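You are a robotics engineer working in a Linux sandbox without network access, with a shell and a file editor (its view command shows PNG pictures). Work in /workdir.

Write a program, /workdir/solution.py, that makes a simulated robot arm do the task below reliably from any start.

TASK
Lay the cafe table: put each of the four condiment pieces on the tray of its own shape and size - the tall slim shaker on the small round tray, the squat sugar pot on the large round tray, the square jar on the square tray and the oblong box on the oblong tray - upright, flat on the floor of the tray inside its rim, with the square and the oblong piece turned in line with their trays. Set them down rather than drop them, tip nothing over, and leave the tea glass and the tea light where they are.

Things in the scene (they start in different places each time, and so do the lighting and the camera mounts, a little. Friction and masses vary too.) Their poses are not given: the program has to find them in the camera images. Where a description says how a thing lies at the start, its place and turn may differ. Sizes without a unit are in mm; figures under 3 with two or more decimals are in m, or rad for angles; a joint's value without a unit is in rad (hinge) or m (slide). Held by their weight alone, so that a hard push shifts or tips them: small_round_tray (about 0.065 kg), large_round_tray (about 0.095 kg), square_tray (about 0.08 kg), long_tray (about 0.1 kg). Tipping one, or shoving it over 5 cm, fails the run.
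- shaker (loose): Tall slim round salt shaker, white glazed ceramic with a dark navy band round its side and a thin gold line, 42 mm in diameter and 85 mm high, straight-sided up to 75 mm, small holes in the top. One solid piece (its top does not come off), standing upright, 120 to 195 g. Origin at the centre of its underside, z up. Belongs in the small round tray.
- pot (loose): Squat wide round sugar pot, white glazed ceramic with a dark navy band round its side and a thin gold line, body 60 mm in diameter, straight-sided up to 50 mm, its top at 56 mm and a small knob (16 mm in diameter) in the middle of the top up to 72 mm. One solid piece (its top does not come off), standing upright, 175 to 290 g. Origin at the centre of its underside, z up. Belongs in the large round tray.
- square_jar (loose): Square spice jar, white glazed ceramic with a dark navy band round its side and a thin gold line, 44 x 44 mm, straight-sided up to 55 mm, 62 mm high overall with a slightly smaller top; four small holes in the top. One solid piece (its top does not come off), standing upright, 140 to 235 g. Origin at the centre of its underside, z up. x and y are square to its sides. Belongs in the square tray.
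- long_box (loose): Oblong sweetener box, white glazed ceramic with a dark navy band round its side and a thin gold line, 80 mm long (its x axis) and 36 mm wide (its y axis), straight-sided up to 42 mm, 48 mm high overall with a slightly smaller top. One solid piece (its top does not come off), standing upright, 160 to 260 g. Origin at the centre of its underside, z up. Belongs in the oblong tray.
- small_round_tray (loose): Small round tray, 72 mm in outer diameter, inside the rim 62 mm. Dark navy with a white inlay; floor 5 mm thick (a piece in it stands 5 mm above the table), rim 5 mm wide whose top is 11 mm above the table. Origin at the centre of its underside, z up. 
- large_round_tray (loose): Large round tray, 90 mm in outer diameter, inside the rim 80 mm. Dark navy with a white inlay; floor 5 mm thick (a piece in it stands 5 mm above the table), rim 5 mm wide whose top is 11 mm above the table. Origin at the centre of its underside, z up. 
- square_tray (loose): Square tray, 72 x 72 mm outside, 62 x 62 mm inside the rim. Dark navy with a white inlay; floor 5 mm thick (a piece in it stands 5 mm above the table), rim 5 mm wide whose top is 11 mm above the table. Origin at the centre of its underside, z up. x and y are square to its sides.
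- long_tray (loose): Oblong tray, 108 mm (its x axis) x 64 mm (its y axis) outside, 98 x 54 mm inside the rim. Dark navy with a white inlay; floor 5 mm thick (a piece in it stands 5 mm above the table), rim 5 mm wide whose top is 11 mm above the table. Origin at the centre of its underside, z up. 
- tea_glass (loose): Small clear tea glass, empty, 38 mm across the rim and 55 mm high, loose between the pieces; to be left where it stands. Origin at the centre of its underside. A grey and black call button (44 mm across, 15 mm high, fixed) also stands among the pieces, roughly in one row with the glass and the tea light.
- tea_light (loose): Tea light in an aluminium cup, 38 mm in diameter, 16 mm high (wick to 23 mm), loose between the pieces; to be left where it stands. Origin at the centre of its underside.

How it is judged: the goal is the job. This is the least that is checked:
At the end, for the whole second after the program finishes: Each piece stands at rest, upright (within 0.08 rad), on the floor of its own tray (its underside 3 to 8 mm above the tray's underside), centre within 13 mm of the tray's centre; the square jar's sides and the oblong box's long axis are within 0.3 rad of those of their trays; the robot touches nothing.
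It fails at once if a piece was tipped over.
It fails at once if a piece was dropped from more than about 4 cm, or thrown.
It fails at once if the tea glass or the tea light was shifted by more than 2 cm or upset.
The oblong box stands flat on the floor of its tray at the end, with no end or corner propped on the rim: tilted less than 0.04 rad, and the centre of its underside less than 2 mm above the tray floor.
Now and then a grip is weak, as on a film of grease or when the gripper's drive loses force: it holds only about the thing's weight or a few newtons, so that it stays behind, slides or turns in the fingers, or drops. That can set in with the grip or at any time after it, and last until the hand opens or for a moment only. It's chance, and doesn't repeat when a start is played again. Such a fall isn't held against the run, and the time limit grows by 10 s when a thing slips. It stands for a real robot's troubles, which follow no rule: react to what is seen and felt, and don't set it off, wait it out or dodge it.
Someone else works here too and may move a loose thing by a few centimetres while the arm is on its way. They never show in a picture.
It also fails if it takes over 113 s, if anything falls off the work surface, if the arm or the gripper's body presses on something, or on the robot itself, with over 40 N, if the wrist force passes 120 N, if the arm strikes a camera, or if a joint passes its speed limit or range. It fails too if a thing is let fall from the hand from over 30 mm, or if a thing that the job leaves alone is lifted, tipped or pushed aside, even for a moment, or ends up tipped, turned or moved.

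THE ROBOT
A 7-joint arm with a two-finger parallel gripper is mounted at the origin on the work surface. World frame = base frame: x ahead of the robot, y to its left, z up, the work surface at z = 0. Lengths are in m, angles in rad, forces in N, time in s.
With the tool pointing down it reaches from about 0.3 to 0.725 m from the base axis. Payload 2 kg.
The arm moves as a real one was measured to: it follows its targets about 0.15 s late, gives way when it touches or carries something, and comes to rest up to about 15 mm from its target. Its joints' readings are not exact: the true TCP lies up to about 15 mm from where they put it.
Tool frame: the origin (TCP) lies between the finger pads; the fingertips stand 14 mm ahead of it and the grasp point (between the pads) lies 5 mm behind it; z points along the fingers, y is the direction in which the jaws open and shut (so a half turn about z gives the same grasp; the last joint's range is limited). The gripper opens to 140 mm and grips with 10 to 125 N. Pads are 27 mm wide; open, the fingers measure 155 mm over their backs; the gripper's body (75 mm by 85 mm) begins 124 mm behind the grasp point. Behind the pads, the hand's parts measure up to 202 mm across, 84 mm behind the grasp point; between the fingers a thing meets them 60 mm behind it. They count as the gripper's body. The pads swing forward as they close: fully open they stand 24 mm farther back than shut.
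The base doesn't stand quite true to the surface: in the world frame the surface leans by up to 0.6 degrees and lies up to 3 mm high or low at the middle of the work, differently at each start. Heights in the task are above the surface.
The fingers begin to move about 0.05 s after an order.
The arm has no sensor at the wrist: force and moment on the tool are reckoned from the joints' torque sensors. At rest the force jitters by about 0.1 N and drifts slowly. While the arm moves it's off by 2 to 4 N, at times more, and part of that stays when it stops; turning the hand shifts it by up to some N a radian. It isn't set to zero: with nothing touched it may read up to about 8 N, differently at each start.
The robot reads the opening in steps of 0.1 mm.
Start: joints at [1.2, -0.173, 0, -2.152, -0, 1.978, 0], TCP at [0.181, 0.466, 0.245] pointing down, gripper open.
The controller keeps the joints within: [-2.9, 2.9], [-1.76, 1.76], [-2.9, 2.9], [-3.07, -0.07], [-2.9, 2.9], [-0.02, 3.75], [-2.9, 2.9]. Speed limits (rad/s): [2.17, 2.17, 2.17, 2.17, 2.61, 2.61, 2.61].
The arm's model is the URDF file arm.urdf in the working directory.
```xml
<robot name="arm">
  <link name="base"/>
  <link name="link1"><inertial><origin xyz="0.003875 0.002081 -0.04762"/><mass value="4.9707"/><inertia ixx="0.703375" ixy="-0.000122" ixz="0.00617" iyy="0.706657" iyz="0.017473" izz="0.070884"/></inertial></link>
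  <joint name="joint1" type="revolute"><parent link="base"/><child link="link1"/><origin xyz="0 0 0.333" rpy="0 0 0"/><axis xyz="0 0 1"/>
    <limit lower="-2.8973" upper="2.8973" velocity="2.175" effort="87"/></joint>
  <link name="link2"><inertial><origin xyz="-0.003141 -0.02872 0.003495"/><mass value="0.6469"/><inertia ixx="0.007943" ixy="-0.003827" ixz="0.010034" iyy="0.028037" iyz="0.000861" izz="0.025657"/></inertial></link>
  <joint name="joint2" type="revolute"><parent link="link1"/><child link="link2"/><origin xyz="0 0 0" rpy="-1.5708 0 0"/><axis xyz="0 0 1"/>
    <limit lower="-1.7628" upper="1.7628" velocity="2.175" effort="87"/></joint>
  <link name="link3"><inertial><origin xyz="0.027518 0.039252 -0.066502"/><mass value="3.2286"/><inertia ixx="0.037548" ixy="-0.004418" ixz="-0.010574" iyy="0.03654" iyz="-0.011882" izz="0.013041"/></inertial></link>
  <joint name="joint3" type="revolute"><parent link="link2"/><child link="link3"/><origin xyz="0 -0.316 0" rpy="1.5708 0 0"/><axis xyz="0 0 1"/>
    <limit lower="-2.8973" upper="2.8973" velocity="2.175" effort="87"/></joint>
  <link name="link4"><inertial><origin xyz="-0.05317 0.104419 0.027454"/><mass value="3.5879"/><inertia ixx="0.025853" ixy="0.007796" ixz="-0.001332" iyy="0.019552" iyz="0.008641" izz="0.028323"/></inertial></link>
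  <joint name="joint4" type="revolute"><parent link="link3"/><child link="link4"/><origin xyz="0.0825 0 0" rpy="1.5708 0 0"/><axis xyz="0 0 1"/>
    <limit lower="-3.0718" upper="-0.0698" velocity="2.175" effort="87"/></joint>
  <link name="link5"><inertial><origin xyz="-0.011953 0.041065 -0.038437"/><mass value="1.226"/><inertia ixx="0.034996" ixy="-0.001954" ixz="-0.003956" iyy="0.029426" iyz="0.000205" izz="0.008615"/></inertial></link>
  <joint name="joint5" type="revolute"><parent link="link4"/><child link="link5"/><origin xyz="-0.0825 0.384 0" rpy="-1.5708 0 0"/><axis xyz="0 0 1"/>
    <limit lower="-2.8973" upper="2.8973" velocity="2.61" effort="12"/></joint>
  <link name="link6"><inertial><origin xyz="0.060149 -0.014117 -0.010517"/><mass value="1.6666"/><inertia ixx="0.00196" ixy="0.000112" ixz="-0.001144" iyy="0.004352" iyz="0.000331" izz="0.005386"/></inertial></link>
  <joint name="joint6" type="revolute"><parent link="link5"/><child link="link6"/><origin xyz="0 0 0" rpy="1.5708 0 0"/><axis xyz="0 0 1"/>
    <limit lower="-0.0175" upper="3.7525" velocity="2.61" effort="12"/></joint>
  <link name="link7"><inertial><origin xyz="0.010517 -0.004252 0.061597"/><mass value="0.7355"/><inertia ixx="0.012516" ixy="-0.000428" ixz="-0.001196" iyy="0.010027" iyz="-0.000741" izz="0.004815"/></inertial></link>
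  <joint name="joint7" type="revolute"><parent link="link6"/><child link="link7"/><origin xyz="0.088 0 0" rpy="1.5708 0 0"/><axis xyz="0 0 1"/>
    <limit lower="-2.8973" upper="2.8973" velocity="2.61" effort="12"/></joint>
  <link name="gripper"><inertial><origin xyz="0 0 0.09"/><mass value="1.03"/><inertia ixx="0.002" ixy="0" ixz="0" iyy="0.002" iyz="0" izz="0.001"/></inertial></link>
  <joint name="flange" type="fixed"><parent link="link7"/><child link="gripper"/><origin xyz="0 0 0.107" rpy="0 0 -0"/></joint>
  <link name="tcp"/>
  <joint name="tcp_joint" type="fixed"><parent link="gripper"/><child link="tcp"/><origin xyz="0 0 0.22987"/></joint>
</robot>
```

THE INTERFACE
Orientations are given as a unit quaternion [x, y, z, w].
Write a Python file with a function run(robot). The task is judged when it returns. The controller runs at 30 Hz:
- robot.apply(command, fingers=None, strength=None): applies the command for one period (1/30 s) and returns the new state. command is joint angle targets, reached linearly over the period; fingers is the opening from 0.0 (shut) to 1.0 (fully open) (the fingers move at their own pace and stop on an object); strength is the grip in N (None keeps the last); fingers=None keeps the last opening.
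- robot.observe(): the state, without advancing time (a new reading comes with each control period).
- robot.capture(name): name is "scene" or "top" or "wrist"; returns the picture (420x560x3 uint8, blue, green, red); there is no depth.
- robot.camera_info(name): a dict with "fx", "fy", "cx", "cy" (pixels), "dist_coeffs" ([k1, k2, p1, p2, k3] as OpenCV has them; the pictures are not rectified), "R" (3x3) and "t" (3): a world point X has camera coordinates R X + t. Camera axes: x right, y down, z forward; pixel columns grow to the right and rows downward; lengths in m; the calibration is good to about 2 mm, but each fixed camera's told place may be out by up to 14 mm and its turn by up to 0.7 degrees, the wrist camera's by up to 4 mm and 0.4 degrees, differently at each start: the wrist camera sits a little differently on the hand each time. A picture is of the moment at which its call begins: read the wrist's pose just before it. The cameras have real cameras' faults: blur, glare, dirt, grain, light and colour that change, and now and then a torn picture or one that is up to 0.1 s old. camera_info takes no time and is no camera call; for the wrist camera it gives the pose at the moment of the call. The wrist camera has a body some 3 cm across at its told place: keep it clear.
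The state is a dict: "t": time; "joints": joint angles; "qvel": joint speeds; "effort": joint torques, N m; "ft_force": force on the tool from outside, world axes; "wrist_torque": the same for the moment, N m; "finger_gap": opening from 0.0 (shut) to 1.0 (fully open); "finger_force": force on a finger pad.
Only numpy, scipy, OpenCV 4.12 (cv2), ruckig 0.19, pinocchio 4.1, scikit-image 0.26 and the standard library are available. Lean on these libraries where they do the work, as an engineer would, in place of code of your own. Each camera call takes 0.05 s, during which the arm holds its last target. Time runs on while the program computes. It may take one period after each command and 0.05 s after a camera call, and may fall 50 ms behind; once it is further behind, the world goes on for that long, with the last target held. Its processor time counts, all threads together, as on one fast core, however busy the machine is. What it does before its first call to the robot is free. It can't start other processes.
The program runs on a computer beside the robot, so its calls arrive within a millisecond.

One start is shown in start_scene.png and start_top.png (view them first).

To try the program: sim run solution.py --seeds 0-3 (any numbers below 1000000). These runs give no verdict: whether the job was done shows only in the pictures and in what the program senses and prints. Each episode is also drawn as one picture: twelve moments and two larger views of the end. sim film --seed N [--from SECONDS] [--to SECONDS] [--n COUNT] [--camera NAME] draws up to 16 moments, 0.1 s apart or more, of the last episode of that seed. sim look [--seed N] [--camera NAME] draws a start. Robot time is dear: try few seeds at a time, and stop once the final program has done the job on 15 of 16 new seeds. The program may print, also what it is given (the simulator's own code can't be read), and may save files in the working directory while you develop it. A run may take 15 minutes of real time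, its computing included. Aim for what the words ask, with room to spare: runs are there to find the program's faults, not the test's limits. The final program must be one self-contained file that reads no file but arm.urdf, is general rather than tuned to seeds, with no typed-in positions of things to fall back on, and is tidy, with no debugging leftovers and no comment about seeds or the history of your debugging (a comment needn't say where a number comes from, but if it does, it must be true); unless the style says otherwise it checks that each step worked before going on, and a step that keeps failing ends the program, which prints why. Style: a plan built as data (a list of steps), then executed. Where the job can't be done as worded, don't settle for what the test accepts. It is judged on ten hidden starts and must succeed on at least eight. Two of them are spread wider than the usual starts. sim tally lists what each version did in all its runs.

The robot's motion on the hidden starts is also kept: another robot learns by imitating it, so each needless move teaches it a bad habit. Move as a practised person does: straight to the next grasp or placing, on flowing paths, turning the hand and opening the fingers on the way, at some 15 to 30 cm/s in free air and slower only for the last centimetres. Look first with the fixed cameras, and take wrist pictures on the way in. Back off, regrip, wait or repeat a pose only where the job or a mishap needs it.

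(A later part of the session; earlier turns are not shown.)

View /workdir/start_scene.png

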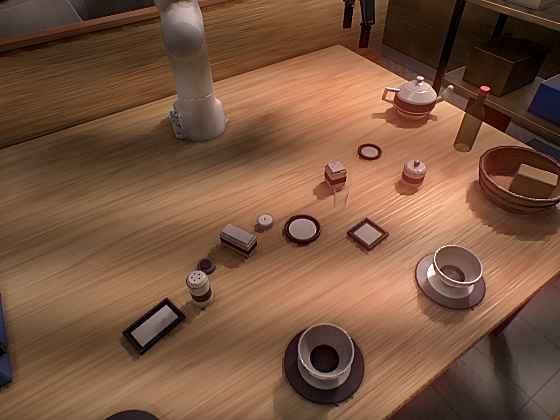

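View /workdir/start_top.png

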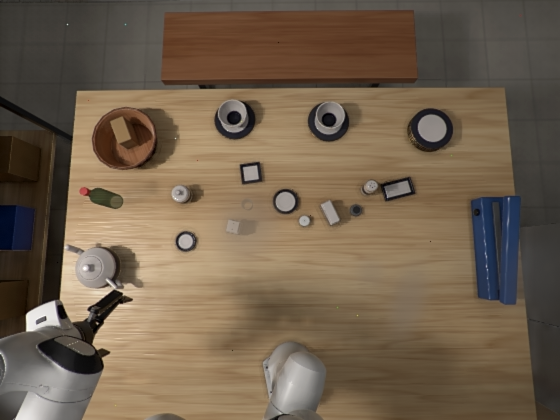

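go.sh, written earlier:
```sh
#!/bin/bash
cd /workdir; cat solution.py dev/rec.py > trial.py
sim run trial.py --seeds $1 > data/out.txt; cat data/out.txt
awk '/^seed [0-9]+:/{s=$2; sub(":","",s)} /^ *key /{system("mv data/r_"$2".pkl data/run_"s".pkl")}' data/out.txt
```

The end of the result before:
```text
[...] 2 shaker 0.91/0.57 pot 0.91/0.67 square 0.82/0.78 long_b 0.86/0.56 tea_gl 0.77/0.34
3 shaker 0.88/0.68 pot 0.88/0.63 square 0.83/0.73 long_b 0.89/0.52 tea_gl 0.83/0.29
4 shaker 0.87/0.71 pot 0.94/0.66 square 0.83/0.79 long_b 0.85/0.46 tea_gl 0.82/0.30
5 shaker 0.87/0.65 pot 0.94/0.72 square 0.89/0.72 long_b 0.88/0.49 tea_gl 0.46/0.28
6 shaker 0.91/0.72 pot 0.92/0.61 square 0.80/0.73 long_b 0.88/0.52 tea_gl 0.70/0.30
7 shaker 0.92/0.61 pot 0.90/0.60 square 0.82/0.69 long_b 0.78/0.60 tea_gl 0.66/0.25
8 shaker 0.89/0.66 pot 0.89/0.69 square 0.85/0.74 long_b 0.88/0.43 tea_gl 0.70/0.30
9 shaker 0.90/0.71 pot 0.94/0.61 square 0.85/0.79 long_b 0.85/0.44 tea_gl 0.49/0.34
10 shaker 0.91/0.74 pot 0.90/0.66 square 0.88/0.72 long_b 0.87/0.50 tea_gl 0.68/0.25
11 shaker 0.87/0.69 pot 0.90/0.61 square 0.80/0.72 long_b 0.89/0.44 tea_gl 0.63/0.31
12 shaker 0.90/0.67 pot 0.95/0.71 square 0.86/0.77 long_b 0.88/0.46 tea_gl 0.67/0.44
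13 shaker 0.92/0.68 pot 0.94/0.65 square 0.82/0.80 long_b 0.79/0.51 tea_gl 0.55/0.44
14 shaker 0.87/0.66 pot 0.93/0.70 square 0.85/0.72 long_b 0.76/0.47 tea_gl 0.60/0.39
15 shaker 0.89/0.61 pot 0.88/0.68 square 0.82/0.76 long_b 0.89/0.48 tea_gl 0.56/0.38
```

```bash
cd /workdir; cat > dev/t_glass.py <<'E'
import sys,pickle,glob; sys.path.insert(0,'.')
import solution as S; from solution import *
from multiprocessing import Pool
def one(f):
    d=pickle.load(open(f,'rb'))
    if isinstance(d,tuple): d={n:([p[2] for p in d[1] if p[0]==n][0],[p[3] for p in d[1] if p[0]==n][:3]) for n in('top','scene')}
    views=[View(np.median(d[n][1],axis=0).astype(np.uint8),d[n][0]) for n in('top','scene')]
    o=S.assign; txt=[f[5:-4]]; R=[]
    def asg(names,places,views,ls):
        r=o(names,places,views,ls)
        for n in names:
            sh=SHAPES[n]
            if sh.kind in('glass','piece'): R.append((n,[search(sh,all_turns(sh,upright(*p)),views,.018,.003) for p in places],views))
        return r
    S.assign=asg; P=survey(views); S.assign=o
    for n,m,vs in R:
        b=max([x for x in m if n in P and apart(x[1],P[n])<.02]+[(0,upright(0,0))],key=lambda x:x[0])
        o2=max([x for x in m if all(apart(x[1],P[k])>.03 for k in P if k==n or k in TRAY_OF and n in TRAY_OF)]+[(0,upright(0,0))],key=lambda x:x[0])
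        txt.append(f'{n[:6]} {b[0]:.2f}/{o2[0]:.2f}')
        if 'glass' in n: txt.append(str([[round(float(search(SHAPES[n],[x[1]],[v],0)[0]),2) for v in vs] for x in (b,o2)])+f' {min(distance_to(SHAPES[k],P[k],o2[1].translation[:2]) for k in P)*1000:.0f}')
    return ' '.join(txt)
with Pool(4) as p: print('\n'.join(p.map(one,sys.argv[1:] or [f'data/fix_{i}.pkl' for i in range(16)])))
E
python3 dev/t_glass.py
```

```text
fix_0 shaker 0.84/0.51 pot 0.91/0.40 square 0.86/0.44 long_b 0.80/0.40 tea_gl 0.77/0.33 [[0.88, 0.66], [0.29, 0.37]] 345
fix_1 shaker 0.92/0.56 pot 0.91/0.38 square 0.86/0.47 long_b 0.83/0.37 tea_gl 0.66/0.40 [[0.61, 0.72], [0.34, 0.45]] 287
fix_2 shaker 0.91/0.53 pot 0.91/0.41 square 0.82/0.48 long_b 0.86/0.56 tea_gl 0.77/0.34 [[0.85, 0.69], [0.52, 0.14]] 8
fix_3 shaker 0.88/0.52 pot 0.88/0.43 square 0.83/0.49 long_b 0.89/0.39 tea_gl 0.83/0.29 [[0.84, 0.81], [0.26, 0.32]] 379
fix_4 shaker 0.87/0.56 pot 0.94/0.46 square 0.83/0.52 long_b 0.85/0.40 tea_gl 0.82/0.30 [[0.84, 0.8], [0.06, 0.59]] -8
fix_5 shaker 0.87/0.60 pot 0.94/0.43 square 0.89/0.48 long_b 0.88/0.36 tea_gl 0.46/0.28 [[0.59, 0.34], [0.52, 0.04]] 45
fix_6 shaker 0.91/0.52 pot 0.92/0.42 square 0.80/0.54 long_b 0.88/0.42 tea_gl 0.70/0.30 [[0.81, 0.58], [0.44, 0.16]] 177
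fix_7 shaker 0.92/0.51 pot 0.90/0.39 square 0.82/0.42 long_b 0.78/0.39 tea_gl 0.66/0.25 [[0.77, 0.56], [0.25, 0.23]] 300
fix_8 shaker 0.89/0.55 pot 0.89/0.42 square 0.85/0.47 long_b 0.88/0.40 tea_gl 0.70/0.30 [[0.71, 0.69], [0.32, 0.29]] 330
fix_9 shaker 0.90/0.60 pot 0.94/0.24 square 0.85/0.44 long_b 0.85/0.41 tea_gl 0.49/0.34 [[0.41, 0.57], [0.42, 0.25]] 328
fix_10 shaker 0.91/0.63 pot 0.90/0.39 square 0.88/0.46 long_b 0.87/0.37 tea_gl 0.68/0.25 [[0.76, 0.6], [0.33, 0.18]] 162
fix_11 shaker 0.87/0.45 pot 0.90/0.23 square 0.80/0.33 long_b 0.89/0.34 tea_gl 0.63/0.31 [[0.57, 0.69], [0.54, 0.03]] 29
fix_12 shaker 0.90/0.59 pot 0.95/0.36 square 0.86/0.49 long_b 0.88/0.42 tea_gl 0.67/0.44 [[0.68, 0.65], [0.43, 0.44]] 297
fix_13 shaker 0.92/0.68 pot 0.94/0.43 square 0.82/0.49 long_b 0.79/0.51 tea_gl 0.55/0.44 [[0.63, 0.46], [0.54, 0.34]] 14
fix_14 shaker 0.87/0.48 pot 0.93/0.35 square 0.85/0.42 long_b 0.76/0.37 tea_gl 0.60/0.39 [[0.59, 0.6], [0.52, 0.27]] -11
fix_15 shaker 0.89/0.59 pot 0.88/0.39 square 0.82/0.45 long_b 0.89/0.43 tea_gl 0.56/0.38 [[0.54, 0.59], [0.4, 0.34]] 373
```

```bash
cd /workdir; python3 - <<'E'
import sys; sys.path.insert(0,'dev'); from ed import Ed
e=Ed()
e.rep('''    found: float      # share of the visible edges that the pictures bear out
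    visible: float    # share of the edges that are in sight''','''    score: float      # how well the pictures bear out the edges that are in sight, up to 1
    visible: float    # the share of the edges that are in sight''')
e.rep("        found = visible = total = 0.0\n","        visible = total = 0.0\n")
e.rep("found, visible, total = found + weight @ strength, visible + weight @ seen, total + weight.sum()","visible, total = visible + weight @ seen, total + weight.sum()")
e.rep("return Fit(pose, found / max(visible, 1.0), visible / total)",'''return Fit(pose, search(shape, [pose], views, 0.0)[0], visible / total)


def locate(shape, guesses, view, spread, reach, step=2 * MM):
    """The better of two fits: from the first guess as it is, and from a search round all of them."""
    starts = guesses[0], search(shape, guesses, [view], reach, step)[1]
    return max((refine(shape, start, [view], spread) for start in starts), key=lambda fit: fit.score)''')
e.rep("0.35 * weight.sum()","0.3 * weight.sum()")
e.between("def all_turns","def search",'''def turned(pose, turns):
    return [pin.SE3(pin.exp3(turn * UP) @ pose.rotation, pose.translation) for turn in turns]


def all_turns(shape, pose):
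    """The pose, turned about the vertical in all the ways that look different."""
    return turned(pose, np.linspace(0, shape.period, max(round(shape.period / 0.27), 1), endpoint=False))


''')
e.rep('''            if all(norm(place - other) > 0.015 for other in places):
''','''            room = min(distance_to(SHAPES[name], pose, place) for name, pose in poses.items())
            if (kind == "piece" or 0.012 < room < 0.22) and all(norm(place - other) > 0.015 for other in places):
''')
# distance_to belongs with the things
i=e.s.index("def distance_to"); j=e.s.index("def hand_cost"); f=e.s[i:j]; e.s=e.s[:i]+e.s[j:]
e.rep("def wrap(",f+"def wrap(")
e.between("    def halt(self):\n        velocity","    def advance",'''    @property
    def stopping_point(self):
        velocity = np.array(self.input.current_velocity)
        stopping_time = np.abs(velocity).max() / self.input.max_acceleration[0] + 0.2
        return self.input.current_position + velocity * stopping_time / 2

''')
e.rep("            glide.halt()","            glide.aim(glide.stopping_point, glide.order[-1])")
e.between("    def sight(","    def update",'''    def sight(self, name, view):
        """Where a wrist view shows a thing, or None. Somebody may have moved it a little."""
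        shape, known = SHAPES[name], self.poses[name]
        under = [tray for tray in names_of("tray") if shape.kind == "piece" and apart(self.poses[tray], known) < 0.08]
        view = view.without(self.bodies(name, *under))
        spread = standing(shape, 6 * MM if shape.kind == "tray" else 3 * MM)
        guess = self.sightings.get(name, known)
        guess = upright(*guess.translation[:2], known.translation[2], yaw_of(guess))
        fit = locate(shape, [guess], view, spread, 12 * MM if self.anchored else 30 * MM)
        if fit.score < 0.65 and fit.visible > 0.3:
            guesses = turned(known, (0, -0.2, 0.2, -0.4, 0.4) if shape.period else (0,))
            far = locate(shape, guesses, view, spread, 60 * MM, 3 * MM)
            fit = far if far.score > max(fit.score + 0.1, 0.65) else fit
        dbg('sight', name, fit.score, fit, view, known)
        return fit.pose if fit.score > 0.55 and fit.visible > 0.22 else None

''')
e.rep("self.sight(name, view, name == focus)","self.sight(name, view)")
e.rep('''    origin: pin.SE3       # where it stood
    gap: float            # the fingers' opening on it
    shifted: bool = False
''','''    gap: float            # the fingers' opening on it
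    slid: bool = False    # whether it has been seen to slide or turn in the fingers
''')
e.between("    def wrist_view","    def feel_grip",'''    def wrist_view(self, first_of_load=False):
        """A wrist view with the fingers and their load masked. It keeps track of the load."""
        view, hand = self.arm.picture()
        self.last_picture = self.arm.time
        hidden = [transform(hand, body) for body in finger_bodies(self.arm.gap)]
        if self.load:
            self.watch_load(view.without([]), hand, first_of_load)
            hidden.append(SHAPES[self.load.name].body(hand * self.load.pose))
        return view.without(hidden, 3)

    def watch_load(self, view, hand, first):
        """Measures the piece in the hand, where it can slide along the pads and turn between them."""
        load, shape = self.load, SHAPES[self.load.name]
        view.extrinsic = view.extrinsic * hand
        spread = [8 * MM, 3 * MM, 8 * MM, 0.005, 0.04, 0.02 if shape.period else 1e-4]
        fit = locate(shape, [load.pose], view, spread, 8 * MM if first else 4 * MM)
        lid = upright(*load.pose.act(shape.side * UP))
        if fit.score < 0.62 or abs(tilt_in_hand(fit.pose) - tilt_in_hand(load.pose)) > 0.06:
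            guesses = [upright(0, 0, slide) * lid * pin.exp6(np.r_[0, 0, 0, 0, turn, 0]) * lid.inverse() * load.pose
                       for slide in np.array([0, -10, 10, 20, 32, 46]) * MM for turn in (0, -0.3, -0.15, 0.15, 0.3)]
            other = refine(shape, search(shape, guesses, [view], 7.5 * MM, 1.5 * MM)[1], [view], spread)
            fit = other if other.score > fit.score + 0.1 else fit
        dbg('held', load.name, fit.score, fit, view, load.pose)
        changed = (norm(fit.pose.act(shape.side * UP) - lid.translation) > 5.5 * MM
                   or abs(tilt_in_hand(fit.pose) - tilt_in_hand(load.pose)) > 0.1)
        if fit.score > 0.55 and (first or changed):
            load.pose, load.slid = fit.pose, not first

    def grip_is_weak(self):
        return self.load.slid or self.arm.state["finger_force"] < GRIP_FORCE / 2

''')
e.rep('''            if norm(goal[:2] - arm.pose.translation[:2]) > 10 * MM and above > 8 * MM:
''','''            if norm((goal - first_goal)[:2]) > 8 * MM:
''')
e.rep('''        arm, forces, start = self.arm, deque(maxlen=12), self.arm.time
''','''        arm, forces, start, first_goal = self.arm, deque(maxlen=12), self.arm.time, aim()[0]
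''')
e.between("    def let_go","        arm.opening = arm.gap",'''    def let_go(self, level):
        """Opens the fingers, leaving the load on a surface at this height."""
        arm, load = self.arm, self.load
        pose = arm.pose * load.pose
        self.load, self.poses[load.name] = None, upright(*pose.translation[:2], level, yaw_of(pose))
''')
e.between("        origin = self.poses.pop(piece)","    def place",'''        self.load = Load(piece, arm.pose.actInv(self.poses.pop(piece)), arm.gap)
        # The lift begins straight up, and a picture shows whether the piece comes along.
        base = arm.pose.translation[2]
        arm.lift.aim(base + 40 * MM, 0.13)
        self.wrist_view(first_of_load=True)
        while arm.pose.translation[2] < base + 8 * MM and not self.grip_is_weak() and arm.time - start < 6:
            arm.tick()
        self.wrist_view()
        if self.grip_is_weak():
            raise Mishap(f"the grip on the {piece} is weak", [Step("put_down", piece), self.step])

    def put_down(self, piece):
        """Sets the piece down at once and opens the hand, ready for a new grip."""
        arm, load, level = self.arm, self.load, self.table.drift[2]
        arm.halt()
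        spot, yaw = arm.level.stopping_point, arm.turn.stopping_point

        def aim():
            below = arm.pose.translation[2] - SHAPES[piece].body(arm.pose * load.pose)[:, 2].min()
            return np.r_[spot, level + below, yaw, 0.0], below

        if arm.pose.translation[2] - aim()[0][2] > 8 * MM:
            self.lower_load(aim, TRAY_OF[piece])
        self.let_go(level)

''')
e.between("        self.travel(tray, aim","    def check",'''        def aim_unless_slipping():
            spot = arm.level.stopping_point
            if (self.grip_is_weak() and norm(spot - self.poses[tray].translation[:2]) > 0.12 and abs(tilt_in_hand(load.pose)) < 0.15
                    and all(distance_to(SHAPES[name], pose, spot) > radius for name, pose in self.poses.items())):
                raise Mishap(f"the {piece} is slipping", [Step("put_down", piece), Step("pick", piece), self.step])
            return aim()

        radius = np.hypot(shape.length, shape.width * (not shape.round)) / 2 + 27 * MM
        self.travel(tray, aim_unless_slipping, radius, 0.015)
        self.lower_load(aim, tray)
        dbg('misfit', misfit(piece, arm.pose * load.pose, self.poses[tray]) * 1000)
        if misfit(piece, arm.pose * load.pose, self.poses[tray]) > -2 * MM:
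            raise Mishap(f"the {piece} came down too near the rim")
        self.let_go(self.poses[tray].translation[2] + TRAY_FLOOR)
        self.table.laid.add(piece)

''')
e.rep('''            score, pose = search(shape, [self.poses[piece]], [view], 9 * MM)
            fit = refine(shape, pose, [view], standing(shape, 8 * MM))
            dbg('check', piece, score,''','''            fit = locate(shape, [self.poses[piece]], view, standing(shape, 8 * MM), 10 * MM)
            dbg('check', piece, fit.score,''')
e.rep("if score > 0.4 and fit.found > 0.4 and misfit","if fit.score > 0.5 and misfit")
e.rep('''                score, pose = search(shape, all_turns(shape, upright(*place, table.drift[2])), [view], 30 * MM, 3 * MM)
                fit = refine(shape, pose, [view], standing(shape, 2 * MM))
                dbg('find', name, score, fit, view, self.poses[name])
                matches.append((score, fit.pose))
        score, pose = max(matches, key=lambda match: match[0])
        if score < 0.62:''','''                guesses = all_turns(shape, upright(*place, table.drift[2]))
                fits.append(locate(shape, guesses, view, standing(shape, 3 * MM), 27 * MM, 3 * MM))
                dbg('find', name, fits[-1].score, fits[-1], view, self.poses[name])
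        best = max(fits, key=lambda fit: fit.score * min(fit.visible / 0.6, 1))
        if best.score < 0.66:''')
e.rep("        matches = []\n        for view in views","        fits = []\n        for view in views")
e.rep("        self.poses[name] = pose\n        table.sightings","        self.poses[name] = best.pose\n        table.sightings")
e.rep('''                score, pose = search(shape, all_turns(shape, self.poses[name]), [view], 0.051, 3 * MM)
                fit = refine(shape, pose, [view], standing(shape), (3, 2, 2))
                dbg('inspect', name, score, fit, view, self.poses[name])
                if score > 0.6 and fit.visible > 0.4:''','''                fit = locate(shape, all_turns(shape, self.poses[name]), view, standing(shape), 45 * MM, 3 * MM)
                dbg('inspect', name, fit.score, fit, view, self.poses[name])
                if fit.score > 0.7 and fit.visible > (0.7 if name == piece else 0.2):''')
e.rep("grasp.width / 2 + 33 * MM","grasp.width / 2 + 40 * MM")
e.save()
e=Ed('dev/rec.py'); e.rep("fit.found","fit.score"); e.save()
E
sed -i 's/f\.found/f.score/g' dev/refit.py; python3 dev/t_glass.py | cut -c1-140; time dev/go.sh 4-7
```

```text
fix_0 shaker 0.84/0.55 pot 0.91/0.40 square 0.84/0.45 long_b 0.81/0.40 tea_gl 0.77/0.24 [[0.88, 0.66], [0.33, 0.15]] 192
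fix_1 shaker 0.92/0.56 pot 0.91/0.38 square 0.84/0.47 long_b 0.83/0.37 tea_gl 0.66/0.28 [[0.61, 0.72], [0.35, 0.21]] 130
fix_2 shaker 0.91/0.53 pot 0.91/0.41 square 0.81/0.48 long_b 0.88/0.54 tea_gl 0.77/0.34 [[0.85, 0.69], [0.52, 0.14]] 8
fix_3 shaker 0.88/0.52 pot 0.88/0.43 square 0.84/0.50 long_b 0.86/0.39 tea_gl 0.83/0.20 [[0.84, 0.81], [0.21, 0.2]] 140
fix_4 shaker 0.87/0.56 pot 0.94/0.46 square 0.85/0.52 long_b 0.85/0.44 tea_gl 0.82/0.30 [[0.84, 0.8], [0.06, 0.59]] -8
fix_5 shaker 0.87/0.60 pot 0.94/0.43 square 0.87/0.48 long_b 0.90/0.36 tea_gl 0.46/0.28 [[0.59, 0.34], [0.52, 0.04]] 45
fix_6 shaker 0.91/0.52 pot 0.92/0.42 square 0.80/0.54 long_b 0.90/0.42 tea_gl 0.70/0.30 [[0.81, 0.58], [0.44, 0.16]] 177
fix_7 shaker 0.92/0.51 pot 0.90/0.39 square 0.83/0.42 long_b 0.81/0.40 tea_gl 0.66/0.23 [[0.77, 0.56], [0.28, 0.17]] 1
fix_8 shaker 0.89/0.55 pot 0.89/0.42 square 0.88/0.47 long_b 0.82/0.41 tea_gl 0.70/0.30 [[0.71, 0.69], [0.36, 0.21]] 10
fix_9 shaker 0.90/0.60 pot 0.94/0.24 square 0.85/0.44 long_b 0.81/0.40 tea_gl 0.49/0.33 [[0.41, 0.57], [0.51, 0.15]] 186
fix_10 shaker 0.91/0.63 pot 0.90/0.39 square 0.88/0.46 long_b 0.89/0.37 tea_gl 0.68/0.25 [[0.76, 0.6], [0.33, 0.18]] 162
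fix_11 shaker 0.87/0.45 pot 0.90/0.23 square 0.85/0.32 long_b 0.89/0.35 tea_gl 0.63/0.31 [[0.57, 0.69], [0.54, 0.03]] 28
fix_12 shaker 0.90/0.59 pot 0.95/0.36 square 0.86/0.49 long_b 0.89/0.43 tea_gl 0.67/0.33 [[0.68, 0.65], [0.55, 0.11]] -13
fix_13 shaker 0.92/0.74 pot 0.94/0.43 square 0.83/0.49 long_b 0.82/0.50 tea_gl 0.55/0.44 [[0.63, 0.46], [0.54, 0.34]] 14
fix_14 shaker 0.87/0.48 pot 0.93/0.35 square 0.86/0.42 long_b 0.78/0.38 tea_gl 0.60/0.39 [[0.59, 0.6], [0.52, 0.27]] -11
fix_15 shaker 0.89/0.59 pot 0.88/0.39 square 0.83/0.45 long_b 0.89/0.43 tea_gl 0.56/0.22 [[0.54, 0.59], [0.27, 0.15]] 128
seed 4: ran (29.52 s, 0.85 s of it while the program computed)
  peaks (forces smoothed over 0.04 s; joint_speed as a share of its limit): {'wrist_N': 8.36, 'joint_speed': 0.8}
  printed:
    The table is laid after 27.7 s
    key 55221
seed 5: ran (29.75 s, 0.97 s of it while the program computed)
  peaks (forces smoothed over 0.04 s; joint_speed as a share of its limit): {'wrist_N': 7.14, 'joint_speed': 0.54}
  printed:
    23.1 s, pick: the grip on the square_jar is weak
    The table is laid after 28.0 s
    key 76941
seed 6: ran (30.2 s, 0.78 s of it while the program computed)
  peaks (forces smoothed over 0.04 s; joint_speed as a share of its limit): {'wrist_N': 15.73, 'joint_speed': 0.53}
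  printed:
    9.8 s, pick: the grip on the pot is weak
    The table is laid after 28.5 s
    key 55504
seed 7: ran (29.01 s, 0.82 s of it while the program computed)
  peaks (forces smoothed over 0.04 s; joint_speed as a share of its limit): {'wrist_N': 7.23, 'joint_speed': 0.67}
  printed:
    16.8 s, pick: the grip on the shaker is weak
    The table is laid after 27.3 s
    key 18180
seed 4 drawn, picture: /workdir/pics/film_29_4.png
seed 5 drawn, picture: /workdir/pics/film_29_5.png
seed 6 drawn, picture: /workdir/pics/film_29_6.png
seed 7 drawn, picture: /workdir/pics/film_29_7.png
4 run

real	3m35.511s
user	0m0.136s
sys	0m0.077s
```

```bash
cd /workdir; python3 dev/an.py 5 traj,all,held 22.6 24.4| cut -c1-135; python3 dev/an.py 6 traj,held 9.3 11.4| cut -c1-135;python3 dev/an.py 7 traj,held 16.4 18| cut -c1-135; for s in 4 5 6 7; do echo == $s; python3 dev/an.py $s contact,misfit,check,inspect | cut -c1-110; done
```

```text
22.91 held  square_jar        s0.75 f0.75 v1.00 [-0.8 -1.6 37.3] d [ 1.1 -1.8 -0.1] [ 0.  -0.7 -0.4] tilt 1.0
23.06 held  square_jar        s0.78 f0.78 v1.00 [-0.6 -1.5 37.6] d [0.2 0.1 0.3] [0.  0.  0.1] tilt 0.9
24.38 held  square_jar        s0.75 f0.75 v1.00 [ 0.8 -1.4 36.7] d [ 1.1 -1.2  0.2] [ 0.  -0.8 -0.2] tilt 0.9
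22.61 [704.1  28.6  35.8] err [0.2 1.7 0.1] rot [ 0.1 -0.   0.1] yaw 0.66 F [ 0.6 -1.8  0.8] gap 56.3 ff 0.0
22.64 [704.1  28.6  35.8] err [0.2 1.7 0.1] rot [ 0.1 -0.   0.1] yaw 0.66 F [ 0.7 -2.   0.9] gap 53.2 ff 0.0
22.68 [704.1  28.6  35.8] err [0.2 1.7 0.1] rot [ 0.1 -0.   0.1] yaw 0.66 F [ 0.8 -1.8  0.9] gap 50.3 ff 0.0
22.71 [704.1  28.6  35.8] err [0.4 1.6 0.2] rot [ 0.1 -0.   0.1] yaw 0.66 F [ 1.4 -2.8  1.1] gap 47.3 ff 0.4
22.74 [704.1  28.6  35.8] err [0.8 1.4 0.3] rot [ 0.1 -0.1  0.1] yaw 0.66 F [ 2.6 -3.6  1.7] gap 44.3 ff 0.6
22.77 [704.1  28.6  35.8] err [1.1 1.2 0.6] rot [ 0.1 -0.2  0. ] yaw 0.66 F [-0.3 -1.3  1.1] gap 42.8 ff 44.7
22.81 [704.1  28.6  35.8] err [1.3 1.3 0.7] rot [ 0.1 -0.2  0. ] yaw 0.66 F [ 0.8 -0.8  4. ] gap 42.8 ff 45.2
22.84 [704.1  28.6  35.8] err [1.3 1.3 0.7] rot [ 0.1 -0.2  0. ] yaw 0.66 F [ 0.3 -0.4  2.8] gap 42.8 ff 45.0
22.88 [704.1  28.6  35.8] err [1.3 1.3 0.7] rot [ 0.1 -0.2  0. ] yaw 0.66 F [ 0.5 -0.6  2. ] gap 42.8 ff 44.8
22.91 [704.1  28.6  36. ] err [1.3 1.3 0.5] rot [ 0.1 -0.2  0. ] yaw 0.66 F [ 0.6 -0.8  1.5] gap 42.8 ff 44.7
22.99 [704.1  28.6  37.3] err [ 1.3  1.2 -0.8] rot [ 0.1 -0.2  0. ] yaw 0.66 F [ 0.7 -1.1  1.4] gap 42.8 ff 45.1
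23.02 [704.1  28.6  39. ] err [ 1.3  1.2 -2.5] rot [ 0.1 -0.2  0. ] yaw 0.66 F [ 1.1 -1.4  0.3] gap 43.6 ff 13.8
23.06 [704.1  28.6  43.9] err [ 1.3  1.2 -7.4] rot [ 0.1 -0.2  0. ] yaw 0.66 F [ 1.  -1.4 -0.3] gap 43.8 ff 6.5
23.14 [704.1  28.6  50.7] err [  2.2   1.2 -12.1] rot [ 0.1 -0.3  0. ] yaw 0.66 F [ 0.4 -1.9 -2.6] gap 43.8 ff 4.8
23.18 [704.1  28.6  55. ] err [  2.4   1.2 -14.2] rot [ 0.1 -0.3  0. ] yaw 0.66 F [ 0.7 -2.5 -1. ] gap 46.0 ff 0.0
23.21 [704.1  28.6  59.3] err [  2.8   1.2 -15.4] rot [ 0.1 -0.4  0. ] yaw 0.66 F [ 1.9 -1.8 -1.6] gap 49.9 ff 0.0
23.24 [704.1  28.6  63.4] err [  3.2   1.2 -15.6] rot [ 0.1 -0.4  0. ] yaw 0.66 F [ 1.8 -1.5 -1.5] gap 52.7 ff 0.0
23.27 [704.1  28.6  67.2] err [  3.6   1.2 -14.6] rot [ 0.1 -0.5  0. ] yaw 0.66 F [ 0.4 -0.4 -1.1] gap 55.4 ff 0.0
23.31 [704.1  28.7  70.4] err [  4.    1.2 -12.7] rot [ 0.1 -0.5  0. ] yaw 0.66 F [-0.5 -1.1 -1.3] gap 58.1 ff 0.0
23.34 [704.1  29.2  73.9] err [  4.5   0.7 -11.2] rot [ 0.1 -0.5 -0.1] yaw 0.66 F [ 1.4 -1.1  0.4] gap 60.7 ff 0.0
23.43 [704.1  30.2  74.8] err [ 4.7 -0.3 -1.8] rot [ 0.1 -0.5 -0.3] yaw 0.67 F [ 1.5 -1.5  0.2] gap 66.4 ff 0.0
23.46 [704.3  30.5  74.1] err [ 4.2 -0.6  1.4] rot [ 0.1 -0.4 -0.3] yaw 0.67 F [ 1.1 -1.1  0.9] gap 66.7 ff 0.0
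23.49 [704.5  30.6  72.5] err [ 3.6 -0.7  4.4] rot [ 0.1 -0.4 -0.2] yaw 0.66 F [ 1.2 -2.   1.8] gap 66.8 ff 0.0
23.52 [704.7  30.6  70. ] err [ 3.2 -0.6  7. ] rot [ 0.1 -0.3 -0.2] yaw 0.66 F [ 1.5 -1.7  0.9] gap 66.8 ff 0.0
23.56 [704.7  30.6  66.7] err [ 2.6 -0.6  9.3] rot [ 0.1 -0.2 -0.2] yaw 0.66 F [ 1.7 -1.3  0.1] gap 66.8 ff 0.0
23.59 [704.7  30.6  62.9] err [ 1.7 -0.6 11.3] rot [ 0.1 -0.1 -0.2] yaw 0.66 F [ 1.5 -2.2  1.3] gap 66.8 ff 0.0
23.62 [704.7  30.6  55.4] err [ 0.4 -0.7 16.1] rot [ 0.1  0.2 -0.2] yaw 0.66 F [ 0.3 -1.6  0.7] gap 66.8 ff 0.0
23.71 [704.5  30.5  47.9] err [-1.3 -0.6 13.2] rot [ 0.1  0.4 -0.1] yaw 0.66 F [ 0.6 -2.5  1.5] gap 66.8 ff 0.0
23.74 [704.4  30.5  44.1] err [-1.6 -0.5 11.9] rot [ 0.1  0.5 -0. ] yaw 0.66 F [ 1.  -2.6  0.1] gap 66.8 ff 0.0
23.77 [704.3  30.4  40.8] err [-2.  -0.5 10.1] rot [0.1 0.5 0. ] yaw 0.66 F [ 2.7 -2.4  0.4] gap 66.8 ff 0.0
23.81 [704.3  30.4  38.4] err [-2.3 -0.5  7.8] rot [0.1 0.5 0. ] yaw 0.66 F [ 1.2 -4.  -0.6] gap 66.8 ff 0.0
23.84 [704.3  30.4  36.7] err [-2.6 -0.5  5.2] rot [ 0.1  0.5 -0. ] yaw 0.66 F [ 1.6 -3.8 -1.5] gap 66.8 ff 0.0
23.88 [704.3  30.4  35.9] err [-2.8 -0.5  2.6] rot [ 0.1  0.5 -0. ] yaw 0.66 F [ 1.  -2.5 -1.5] gap 66.8 ff 0.0
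23.91 [704.3  30.4  35.5] err [-2.8 -0.5  0.5] rot [ 0.1  0.4 -0. ] yaw 0.66 F [ 1.7 -1.7 -0.8] gap 66.8 ff 0.0
23.94 [704.3  30.4  35.4] err [-2.7 -0.5 -0.9] rot [ 0.1  0.4 -0. ] yaw 0.66 F [ 1.2 -2.  -1.6] gap 66.8 ff 0.0
23.98 [704.3  30.4  35.5] err [-2.5 -0.5 -1.3] rot [ 0.1  0.4 -0. ] yaw 0.66 F [ 0.9 -1.9 -1.6] gap 65.0 ff 0.0
24.01 [704.3  30.4  35.5] err [-2.2 -0.5 -1.2] rot [ 0.1  0.3 -0. ] yaw 0.66 F [ 0.4 -1.9  0.3] gap 62.1 ff 0.0
24.04 [704.3  30.4  35.5] err [-1.6 -0.4 -1. ] rot [ 0.1  0.2 -0. ] yaw 0.66 F [ 0.9 -2.2  0.3] gap 59.1 ff 0.0
24.07 [704.3  30.4  35.5] err [-1.3 -0.4 -0.9] rot [ 0.1  0.2 -0. ] yaw 0.66 F [ 0.5 -2.7 -0.3] gap 56.1 ff 0.0
24.11 [704.3  30.4  35.5] err [-1.1 -0.3 -0.9] rot [ 0.1  0.1 -0. ] yaw 0.66 F [ 0.2 -2.7 -0.3] gap 53.1 ff 0.0
24.14 [704.3  30.4  35.5] err [-1.  -0.3 -0.8] rot [ 0.1  0.1 -0. ] yaw 0.66 F [-0.  -2.8 -0.1] gap 50.0 ff 0.0
24.18 [704.3  30.4  35.5] err [-0.8 -0.2 -0.8] rot [ 0.1  0.1 -0. ] yaw 0.66 F [-0.1 -4.   2.3] gap 47.1 ff 1.8
24.21 [704.3  30.4  35.5] err [-0.3 -0.3 -0.6] rot [ 0.1  0.  -0. ] yaw 0.66 F [ 0.4 -4.2  4. ] gap 44.2 ff 2.9
24.24 [704.3  30.4  35.5] err [ 0.1 -0.3 -0.2] rot [ 0.1 -0.1 -0. ] yaw 0.66 F [ 0.9 -2.9 -1.4] gap 42.8 ff 46.2
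24.27 [704.3  30.4  35.5] err [ 0.2 -0.1 -0.2] rot [ 0.1 -0.1 -0. ] yaw 0.66 F [ 0.5 -3.9 -1. ] gap 42.8 ff 46.4
24.31 [704.3  30.4  35.5] err [ 0.2 -0.1 -0.2] rot [ 0.1 -0.1 -0. ] yaw 0.66 F [ 0.4 -3.2 -0.3] gap 42.8 ff 46.4
24.34 [704.3  30.4  35.5] err [ 0.2 -0.  -0.2] rot [ 0.1 -0.1  0. ] yaw 0.66 F [ 0.1 -3.  -0.4] gap 42.8 ff 46.3
24.38 [704.3  30.4  35.6] err [ 0.2 -0.  -0.4] rot [ 0.1 -0.1  0. ] yaw 0.66 F [ 0.2 -3.1 -0.8] gap 42.8 ff 46.4
 9.64 held  pot               s0.81 f0.81 v1.00 [-0.3 -1.8 33. ] d [ 0.2 -1.3 -0.5] [ 0.  -1.1 -0. ] tilt 1.3
 9.79 held  pot               s0.79 f0.79 v1.00 [-0.6 -1.4 33.5] d [-0.3  0.5  0.5] [0.  0.1 0. ] tilt 1.2
11.07 held  pot               s0.83 f0.83 v1.00 [-1.4 -1.8 32. ] d [ 0.2 -1.9 -0.7] [ 0.  -1.2 -0. ] tilt 1.3
 9.31 [565.3 -94.1  40.4] err [-0.7 -0.3 -0.3] rot [ 0.1  0.  -0.1] yaw 0.74 F [ 0.6 -1.   0.2] gap 75.3 ff 0.0
 9.38 [565.3 -94.1  40.4] err [-0.6 -0.3 -0.3] rot [ 0.1  0.  -0.1] yaw 0.74 F [ 0.5 -1.4  0.1] gap 69.3 ff 0.0
 9.44 [565.3 -94.1  40.4] err [-0.5 -0.2 -0.3] rot [ 0.1 -0.  -0. ] yaw 0.74 F [ 0.7 -1.5 -0. ] gap 63.2 ff 0.0
 9.51 [565.3 -94.1  40.4] err [ 0.3 -0.2  0.1] rot [ 0.1 -0.1 -0. ] yaw 0.74 F [-5.1 -1.6  8.8] gap 58.2 ff 35.6
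 9.57 [565.3 -94.1  40.4] err [ 0.7 -0.2  0.4] rot [ 0.1 -0.2 -0. ] yaw 0.74 F [ 0.5 -0.2 -0.3] gap 57.7 ff 45.5
 9.64 [565.3 -94.1  40.6] err [ 0.7 -0.   0.2] rot [ 0.1 -0.2 -0. ] yaw 0.74 F [ 1.  -0.7 -0.7] gap 57.7 ff 45.4
 9.76 [565.3 -94.1  43.6] err [ 0.7 -0.  -2.7] rot [ 0.1 -0.2 -0. ] yaw 0.74 F [ 0.6 -0.5  0.1] gap 59.5 ff 10.8
 9.88 [565.3 -94.1  55.3] err [  2.2  -0.  -11.9] rot [ 0.  -0.3  0. ] yaw 0.74 F [-0.3  1.1 -1.5] gap 59.1 ff 2.4
 9.94 [565.3 -94.1  63.9] err [  2.8   0.  -14.8] rot [ 0.  -0.4  0. ] yaw 0.74 F [-0.2  1.8 -2.6] gap 65.7 ff 0.0
10.01 [565.3 -94.1  71.8] err [  3.5  -0.1 -14. ] rot [ 0.  -0.4  0. ] yaw 0.74 F [ 0.6  2.4 -0.5] gap 71.2 ff 0.0
10.07 [565.1 -93.6  78.5] err [  4.6  -0.8 -10.8] rot [ 0.  -0.4  0. ] yaw 0.74 F [0.2 3.  1.1] gap 76.5 ff 0.0
10.19 [565.1 -92.9  78.7] err [ 4.5 -1.2  1.5] rot [ 0.  -0.4  0.1] yaw 0.74 F [1.2 0.7 2.3] gap 81.8 ff 0.0
10.26 [565.6 -93.6  74.5] err [3.2 0.1 7.3] rot [ 0.  -0.3  0.1] yaw 0.74 F [1.2 0.7 1.5] gap 81.8 ff 0.0
10.32 [566.  -94.1  67.4] err [ 1.3  1.  11.8] rot [0.1 0.  0.1] yaw 0.74 F [0.1 0.2 2. ] gap 81.8 ff 0.0
10.44 [565.9 -94.2  52.5] err [-0.6  1.5 13.8] rot [0.2 0.4 0.1] yaw 0.74 F [0.3 1.1 1.8] gap 81.8 ff 0.0
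10.51 [565.6 -94.3  45.4] err [-1.3  1.8 10.7] rot [0.2 0.5 0.1] yaw 0.74 F [0.8 1.2 0.8] gap 81.8 ff 0.0
10.57 [565.6 -94.3  41.4] err [-1.9  1.9  5.6] rot [0.2 0.5 0.1] yaw 0.74 F [0.3 0.9 0.6] gap 81.8 ff 0.0
10.64 [565.6 -94.3  40.1] err [-2.2  2.   0.5] rot [0.2 0.4 0.1] yaw 0.74 F [-1.   0.8  0.3] gap 81.8 ff 0.0
10.71 [565.6 -94.3  40.2] err [-1.9  1.9 -1.6] rot [0.2 0.4 0.1] yaw 0.74 F [-1.6  1.2  1. ] gap 79.9 ff 0.0
10.78 [565.6 -94.3  40.2] err [-1.1  1.8 -1.4] rot [0.1 0.2 0.1] yaw 0.74 F [-1.8  1.   1.4] gap 74.1 ff 0.0
10.84 [565.6 -94.3  40.2] err [-0.6  1.7 -1.3] rot [0.1 0.1 0.1] yaw 0.74 F [-1.5  1.   1.4] gap 68.1 ff 0.0
10.91 [565.6 -94.3  40.2] err [ 0.   1.5 -1.1] rot [0.1 0.  0.1] yaw 0.74 F [-1.5  0.3  1.5] gap 62.0 ff 0.0
10.97 [565.6 -94.3  40.2] err [ 1.   1.2 -0.6] rot [ 0.1 -0.1  0.1] yaw 0.74 F [-3.8  0.8  3.1] gap 57.4 ff 45.0
11.04 [565.6 -94.3  40.2] err [ 1.1  1.2 -0.4] rot [ 0.1 -0.1  0.1] yaw 0.74 F [-2.2  0.8 -1.4] gap 57.4 ff 45.8
11.16 [565.6 -94.3  41.7] err [ 1.1  1.2 -1.9] rot [ 0.1 -0.1  0.1] yaw 0.74 F [-1.8  0.6 -1.4] gap 57.4 ff 45.9
11.22 [565.6 -94.3  45.9] err [ 1.1  1.2 -6.1] rot [ 0.1 -0.1  0.1] yaw 0.74 F [-1.6  0.6 -1.2] gap 57.4 ff 45.9
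11.29 [565.6 -94.3  53. ] err [  1.5   1.1 -12.3] rot [ 0.1 -0.2  0.1] yaw 0.74 F [-1.   0.2 -3.5] gap 57.4 ff 45.8
11.36 [565.6 -94.3  61.5] err [  1.6   1.  -16.6] rot [ 0.  -0.2  0.1] yaw 0.74 F [-1.2 -0.2 -3.7] gap 57.4 ff 45.8
16.64 held  shaker            s0.76 f0.76 v1.00 [-1.3  1.  42.5] d [-0.7  1.2 -1. ] [ 0.  -0.5  0. ] tilt 0.6
16.82 held  shaker            s0.91 f0.91 v1.00 [-2.2  1.2 42.8] d [-0.9  0.2  0.4] [ 0. -0.  0.] tilt 0.6
16.44 [596.1  19.1  46.3] err [-0.3 -0.5  0.3] rot [-0.1  0.1 -0.2] yaw -0.52 F [-0.5 -2.9  0.3] gap 45.3 ff 0.0
16.51 [596.1  19.1  46.3] err [ 0.2 -0.4  0.6] rot [-0.1 -0.  -0.2] yaw -0.52 F [-3.3 -3.4  1.6] gap 40.6 ff 44.7
16.57 [596.1  19.1  46.3] err [ 0.5 -0.4  0.7] rot [-0.1 -0.1 -0.2] yaw -0.52 F [-1.6 -2.7 -1. ] gap 40.6 ff 44.4
16.64 [596.1  19.1  46.5] err [ 0.5 -0.4  0.5] rot [-0.1 -0.1 -0.2] yaw -0.52 F [-1.4 -3.  -0.2] gap 40.6 ff 44.4
16.76 [596.1  19.1  49.5] err [ 0.5 -0.4 -2.5] rot [-0.1 -0.1 -0.2] yaw -0.52 F [-1.3 -2.9 -1.7] gap 41.3 ff 24.4
16.82 [596.1  19.1  58.1] err [  0.7  -0.4 -10.8] rot [-0.1 -0.1 -0.2] yaw -0.52 F [-1.2 -3.5 -1.6] gap 41.6 ff 2.3
16.94 [596.1  19.1  69.8] err [  2.3  -0.4 -15.2] rot [-0.1 -0.3 -0.2] yaw -0.52 F [-1.8 -5.3 -1.8] gap 43.8 ff 0.0
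17.01 [596.1  19.1  77.7] err [  3.3  -0.3 -14.8] rot [-0.1 -0.4 -0.2] yaw -0.52 F [-0.6 -4.8 -1.9] gap 50.5 ff 0.0
17.07 [596.1  19.1  83.2] err [  4.2  -0.2 -10.6] rot [-0.1 -0.4 -0.2] yaw -0.52 F [-0.5 -3.9 -0.1] gap 55.9 ff 0.0
17.19 [595.3  18.5  84.6] err [5.2 0.4 0.3] rot [-0.1 -0.4 -0.2] yaw -0.52 F [-0.3 -3.5  1.1] gap 64.2 ff 0.0
17.26 [595.   18.7  80.7] err [4.3 0.1 5.9] rot [-0.1 -0.3 -0.2] yaw -0.52 F [-0.1 -3.7  1.7] gap 64.6 ff 0.0
17.32 [595.   18.7  74.6] err [2.2 0.  9.9] rot [-0.1  0.  -0.2] yaw -0.52 F [-0.8 -4.4  1.6] gap 64.6 ff 0.0
17.39 [595.   18.7  63.7] err [-0.8 -0.1 15.4] rot [-0.1  0.3 -0.2] yaw -0.52 F [-0.1 -3.9  2. ] gap 64.6 ff 0.0
17.51 [595.2  18.6  53.6] err [-3.4 -0.1 10.3] rot [-0.1  0.4 -0.2] yaw -0.52 F [-0.1 -4.3 -0. ] gap 64.6 ff 0.0
17.57 [595.2  18.6  48.8] err [-3.7 -0.1  6.3] rot [-0.1  0.4 -0.2] yaw -0.52 F [-0.3 -2.7  0.5] gap 64.6 ff 0.0
17.64 [595.2  18.6  46.8] err [-3.3 -0.1  2.1] rot [-0.1  0.4 -0.2] yaw -0.52 F [ 0.6 -3.3  0.5] gap 64.6 ff 0.0
17.71 [595.2  18.6  46.5] err [-2.6 -0.1 -0.6] rot [-0.1  0.3 -0.2] yaw -0.52 F [ 0.1 -4.8 -1.4] gap 64.6 ff 0.0
17.77 [595.2  18.6  46.5] err [-2.1 -0.1 -0.9] rot [-0.1  0.2 -0.2] yaw -0.52 F [-1.1 -3.8 -0. ] gap 59.9 ff 0.0
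17.84 [595.2  18.6  46.5] err [-1.5 -0.  -0.6] rot [-0.1  0.1 -0.2] yaw -0.52 F [-0.9 -3.4 -0.4] gap 53.9 ff 0.0
17.91 [595.2  18.6  46.5] err [-1.2 -0.  -0.6] rot [-0.1  0.1 -0.2] yaw -0.52 F [-1.4 -3.1 -0.3] gap 47.8 ff 0.0
17.98 [595.2  18.6  46.5] err [-0.7 -0.  -0.4] rot [-0.1  0.  -0.2] yaw -0.52 F [-1.2 -3.5  0.5] gap 41.9 ff 0.0
== 4
 7.64 contact long_box [-0.   1.5 -1.5] [ 6.4 -6.6  4.6]
 7.64 misfit -7.8108
 8.11 check long_box          s0.69 f0.69 v0.91 [698.2 -18.5   6.1] d [ 3.   0.2 -3.5] [0.  0.  0.6]
 8.11 misfit -5.6843
14.06 contact pot [-0.4 -1.  -3.4] [13.9 -3.3  5.8]
14.06 misfit -8.9048
14.62 check pot               s0.86 f0.86 v1.00 [436.6 381.4   4.1] d [ 2.6  1.5 -6.7] [-0.  0. -0.]
14.62 misfit -7.8119
21.31 contact shaker [-0.2  1.7  0.7] [  3.5 -10.1   1.8]
21.31 misfit -8.2166
21.88 check shaker            s0.94 f0.94 v1.00 [ 624.3 -305.4    3.7] d [ 2.8  2.8 -3.1] [-0.  0.  0.]
21.88 misfit -4.7959
26.89 contact square_jar [-1.2 -0.4 -3.6] [ 10.2 -12.3   0.7]
26.89 misfit -7.8129
27.39 check square_jar        s0.83 f0.83 v1.00 [ 507.5 -152.2    2. ] d [ 1.3 -2.5 -3.7] [0.  0.  0.3]
27.39 misfit -6.1432
27.74 inspect shaker            s0.93 f0.93 v1.00 [ 626.3 -309.9    5.7] d [-2.   0.6  0. ] [-0. -0.  0.]
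27.74 inspect small_round_tray  s0.96 f0.96 v0.37 [ 627.5 -313.7    0.7] d [-1.1 -1.4 -0. ] [-0.  0.  0.]
27.74 misfit -6.0136
27.74 inspect pot               s0.75 f0.75 v1.00 [432.9 373.6   5.7] d [2.6 2.7 0. ] [-0. -0.  0.]
27.74 inspect large_round_tray  s0.98 f0.98 v0.25 [432.9 372.    0.7] d [ 2.1  0.1 -0. ] [0. 0. 0.]
27.74 misfit -8.4635
27.74 inspect square_jar        s0.76 f0.76 v0.97 [ 508.3 -152.9    5.7] d [ 2.  -3.2 -0. ] [-0.  -0.  -0.9]
27.74 inspect square_tray       s0.91 f0.91 v0.42 [ 509.1 -151.9    0.7] d [ 1.7 -2.7 -0. ] [-0.  -0.  -0.8]
27.74 misfit -7.6478
27.74 inspect long_box          s0.87 f0.87 v1.00 [699.8 -22.3   5.7] d [0.8 2.2 0. ] [-0.  -0.  -0.7]
27.74 inspect long_tray         s0.93 f0.93 v0.38 [697.7 -23.7   0.7] d [-1.3  2.3  0. ] [-0.  -0.  -0.4]
27.74 misfit -6.4712
== 5
 7.12 contact long_box [-1.6  1.6 -0.5] [-2.3 -2.7  0.8]
 7.12 misfit -7.3349
 7.59 check long_box          s0.67 f0.67 v0.93 [553.7 -28.6   4.7] d [ 2.5  3.8 -1.1] [-0.  -0.  -0.1]
 7.59 misfit -3.5607
12.61 contact pot [-1.5  1.7 -0.6] [-6.3 -3.  -1.2]
12.61 misfit -7.7419
13.18 check pot               s0.86 f0.86 v1.00 [ 573.2 -311.3    2.2] d [ 1.6 -1.1 -1.6] [ 0.  0. -0.]
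13.18 misfit -9.3317
19.73 contact shaker [-0.7 -0.7  6.4] [ 2.7 -4.  -4.5]
19.73 misfit -8.9871
20.29 check shaker            s0.93 f0.93 v1.00 [661.1 240.8   1.1] d [ 3.6 -0.4  0.5] [ 0.  0. -0.]
20.29 misfit -6.9157
27.07 contact square_jar [-0.1 -0.6 -0.5] [1.  2.7 1.3]
27.07 misfit -8.4532
27.64 check square_jar        s0.78 f0.78 v1.00 [486.6 144.    3.6] d [ 1.2 -0.4 -2.7] [-0.   0.   1.1]
27.64 misfit -7.2045
28.02 inspect shaker            s0.67 f0.67 v1.00 [657.5 246.7   6.3] d [ 1.7 -1.3 -0. ] [-0. -0.  0.]
28.02 inspect small_round_tray  s0.97 f0.97 v0.36 [655.9 245.9   1.3] d [-0.7 -2.7 -0. ] [ 0. -0. -0.]
28.02 inspect pot               s0.83 f0.83 v1.00 [ 579.5 -304.5    6.3] d [ 0.7  0.1 -0. ] [-0. -0.  0.]
28.02 inspect large_round_tray  s0.98 f0.98 v0.38 [ 580.1 -306.3    1.3] d [-0.3  0.  -0. ] [-0. -0.  0.]
28.02 misfit -8.1204
28.02 inspect square_jar        s0.62 f0.62 v0.66 [488.  148.    6.3] d [2.6 3.7 0. ] [-0.  -0.  -0.9]
28.02 inspect square_tray       s0.91 f0.91 v0.25 [485.4 146.2   1.3] d [-0.1  1.3 -0. ] [-0.  -0.   0.2]
28.02 inspect long_box          s0.68 f0.68 v1.00 [557.3 -28.7   6.3] d [ 2.8 -1.7 -0. ] [ 0.  -0.  -0.4]
28.02 inspect long_tray         s0.93 f0.93 v0.35 [554.9 -29.    1.3] d [-1.2 -0.5  0. ] [ 0.   0.  -1.6]
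== 6
 6.94 contact square_jar [ 0.   0.1 -3.4] [ 3.8 -2.5  7. ]
 6.94 misfit -8.861
 7.47 check square_jar        s0.79 f0.79 v1.00 [485.2  23.9   9.6] d [ 2.4 -1.3 -2.4] [-0.   0.   0.8]
 7.47 misfit -6.314
14.28 contact pot [0.5 1.2 2.6] [-5.4 -2.4  4.7]
14.28 misfit -8.6711
14.84 check pot               s0.82 f0.82 v1.00 [ 464.5 -373.8    9.6] d [ 2.3  0.7 -0.1] [-0.  0.  0.]
14.84 misfit -6.5437
20.16 contact shaker [-0.1 -1.1  4.9] [ 3.9 -8.3  1.4]
20.16 misfit -8.8597
20.73 check shaker            s0.93 f0.93 v1.00 [619.1  95.8   6.6] d [3.  2.2 0.3] [-0.  0.  0.]
20.73 misfit -6.9565
27.62 contact long_box [  0.1  -0.6 -13.1] [12.7 -8.6 12. ]
27.62 misfit -8.7408
28.06 check long_box          s0.71 f0.71 v0.96 [512.3 333.5  15.9] d [-4.4  9.3 -1.1] [ 0.  -0.  -0.5]
28.06 misfit 0.7628
28.14 check long_box          s0.69 f0.69 v1.00 [512.5 332.9  15.1] d [-4.2  8.7 -1.9] [ 0.  -0.  -0.2]
28.14 misfit 0.1053
28.23 check long_box          s0.58 f0.58 v1.00 [513.1 332.1  14.1] d [-3.6  7.9 -2.9] [ 0.  -0.  -0.7]
28.23 misfit -0.7329
28.51 inspect shaker            s0.64 f0.64 v0.87 [623.   93.3  17. ] d [-2.  -0.1  0. ] [-0. -0. -0.]
28.51 inspect small_round_tray  s0.89 f0.89 v0.36 [624.8  93.   12. ] d [-0.3 -1.5  0. ] [-0. -0.  0.]
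28.51 inspect pot               s0.77 f0.77 v1.00 [ 481.1 -379.7   17. ] d [0.7 1.1 0. ] [-0. -0.  0.]
28.51 inspect large_round_tray  s0.91 f0.91 v0.36 [ 480.4 -382.7   12. ] d [ 0.6 -0.7 -0. ] [-0.  0. -0.]
28.51 misfit -6.9422
28.51 inspect square_jar        s0.63 f0.63 v1.00 [494.1  19.3  17. ] d [ 2.4  0.3 -0. ] [-0.   0.   2.4]
28.51 inspect square_tray       s0.91 f0.91 v0.36 [494.1  20.2  12. ] d [2.3 1.3 0. ] [-0.   0.  -1.4]
28.51 inspect long_box          s0.56 f0.56 v0.96 [509.7 332.6  17. ] d [-7.   8.4  0. ] [-0.   0.  -3.4]
28.51 inspect long_tray         s0.84 f0.84 v0.15 [514.2 323.5  12. ] d [-2.4 -1.3  0. ] [-0.  -0.   2.1]
== 7
 6.54 contact long_box [-1.3 -0.4 -0.6] [ 8.3 -7.2  8.3]
 6.54 misfit -7.5763
 7.01 check long_box          s0.67 f0.67 v0.96 [485.8 291.   12.1] d [ 2.   0.7 -1.2] [-0.   0.   0.4]
 7.01 misfit -8.1601
13.56 contact square_jar [ 0.4  0.2 -6.7] [  3.5 -11.4   6. ]
13.56 misfit -8.6454
14.09 check square_jar        s0.66 f0.66 v1.00 [ 426.8 -146.5    4.7] d [-0.4 -1.4 -6.3] [-0.  -0.   0.8]
14.09 misfit -7.5673
20.52 contact shaker [-0.5  0.7  0.8] [  4.1 -12.6   3.6]
20.52 misfit -9.078
21.12 check shaker            s0.91 f0.91 v1.00 [ 656.6 -171.5    8.2] d [ 1.  -1.1 -0.4] [-0.  0.  0.]
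21.12 misfit -9.4595
26.46 contact pot [-0.3 -0.5 -0.7] [  0.1 -14.9   3.4]
26.46 misfit -9.3748
27.02 check pot               s0.64 f0.64 v1.00 [ 557.9 -352.4    7.7] d [ 0.3 -1.  -0.8] [0. 0. 0.]
27.02 misfit -8.4442
27.34 inspect shaker            s0.92 f0.92 v1.00 [ 651.1 -170.5    8.4] d [-0.6  2.2  0. ] [-0. -0.  0.]
27.34 inspect small_round_tray  s0.91 f0.91 v0.37 [ 652.4 -171.8    3.4] d [ 0.2  1.6 -0. ] [ 0. -0.  0.]
27.34 misfit -8.1289
27.34 inspect pot               s0.84 f0.84 v0.93 [ 557.  -352.4    8.4] d [-0.6 -1.  -0. ] [ 0. -0.  0.]
27.34 inspect large_round_tray  s0.90 f0.90 v0.35 [ 558.9 -351.4    3.4] d [ 1.  -0.5 -0. ] [ 0.  0. -0.]
27.34 misfit -7.795
27.34 inspect square_jar        s0.62 f0.62 v1.00 [ 423.9 -148.8    8.4] d [ 0.1 -0.3 -0. ] [-0.  -0.  -0.4]
27.34 inspect square_tray       s0.94 f0.94 v0.39 [ 424.2 -150.2    3.4] d [ 0.8 -1.5 -0. ] [-0.   0.   0.1]
27.34 inspect long_box          s0.65 f0.65 v0.98 [475.9 283.5   8.4] d [0.4 0.8 0. ] [-0. -0. -0.]
27.34 inspect long_tray         s0.92 f0.92 v0.21 [476.2 282.6   3.4] d [-0.7 -0.6  0. ] [ 0.  -0.   0.2]
```

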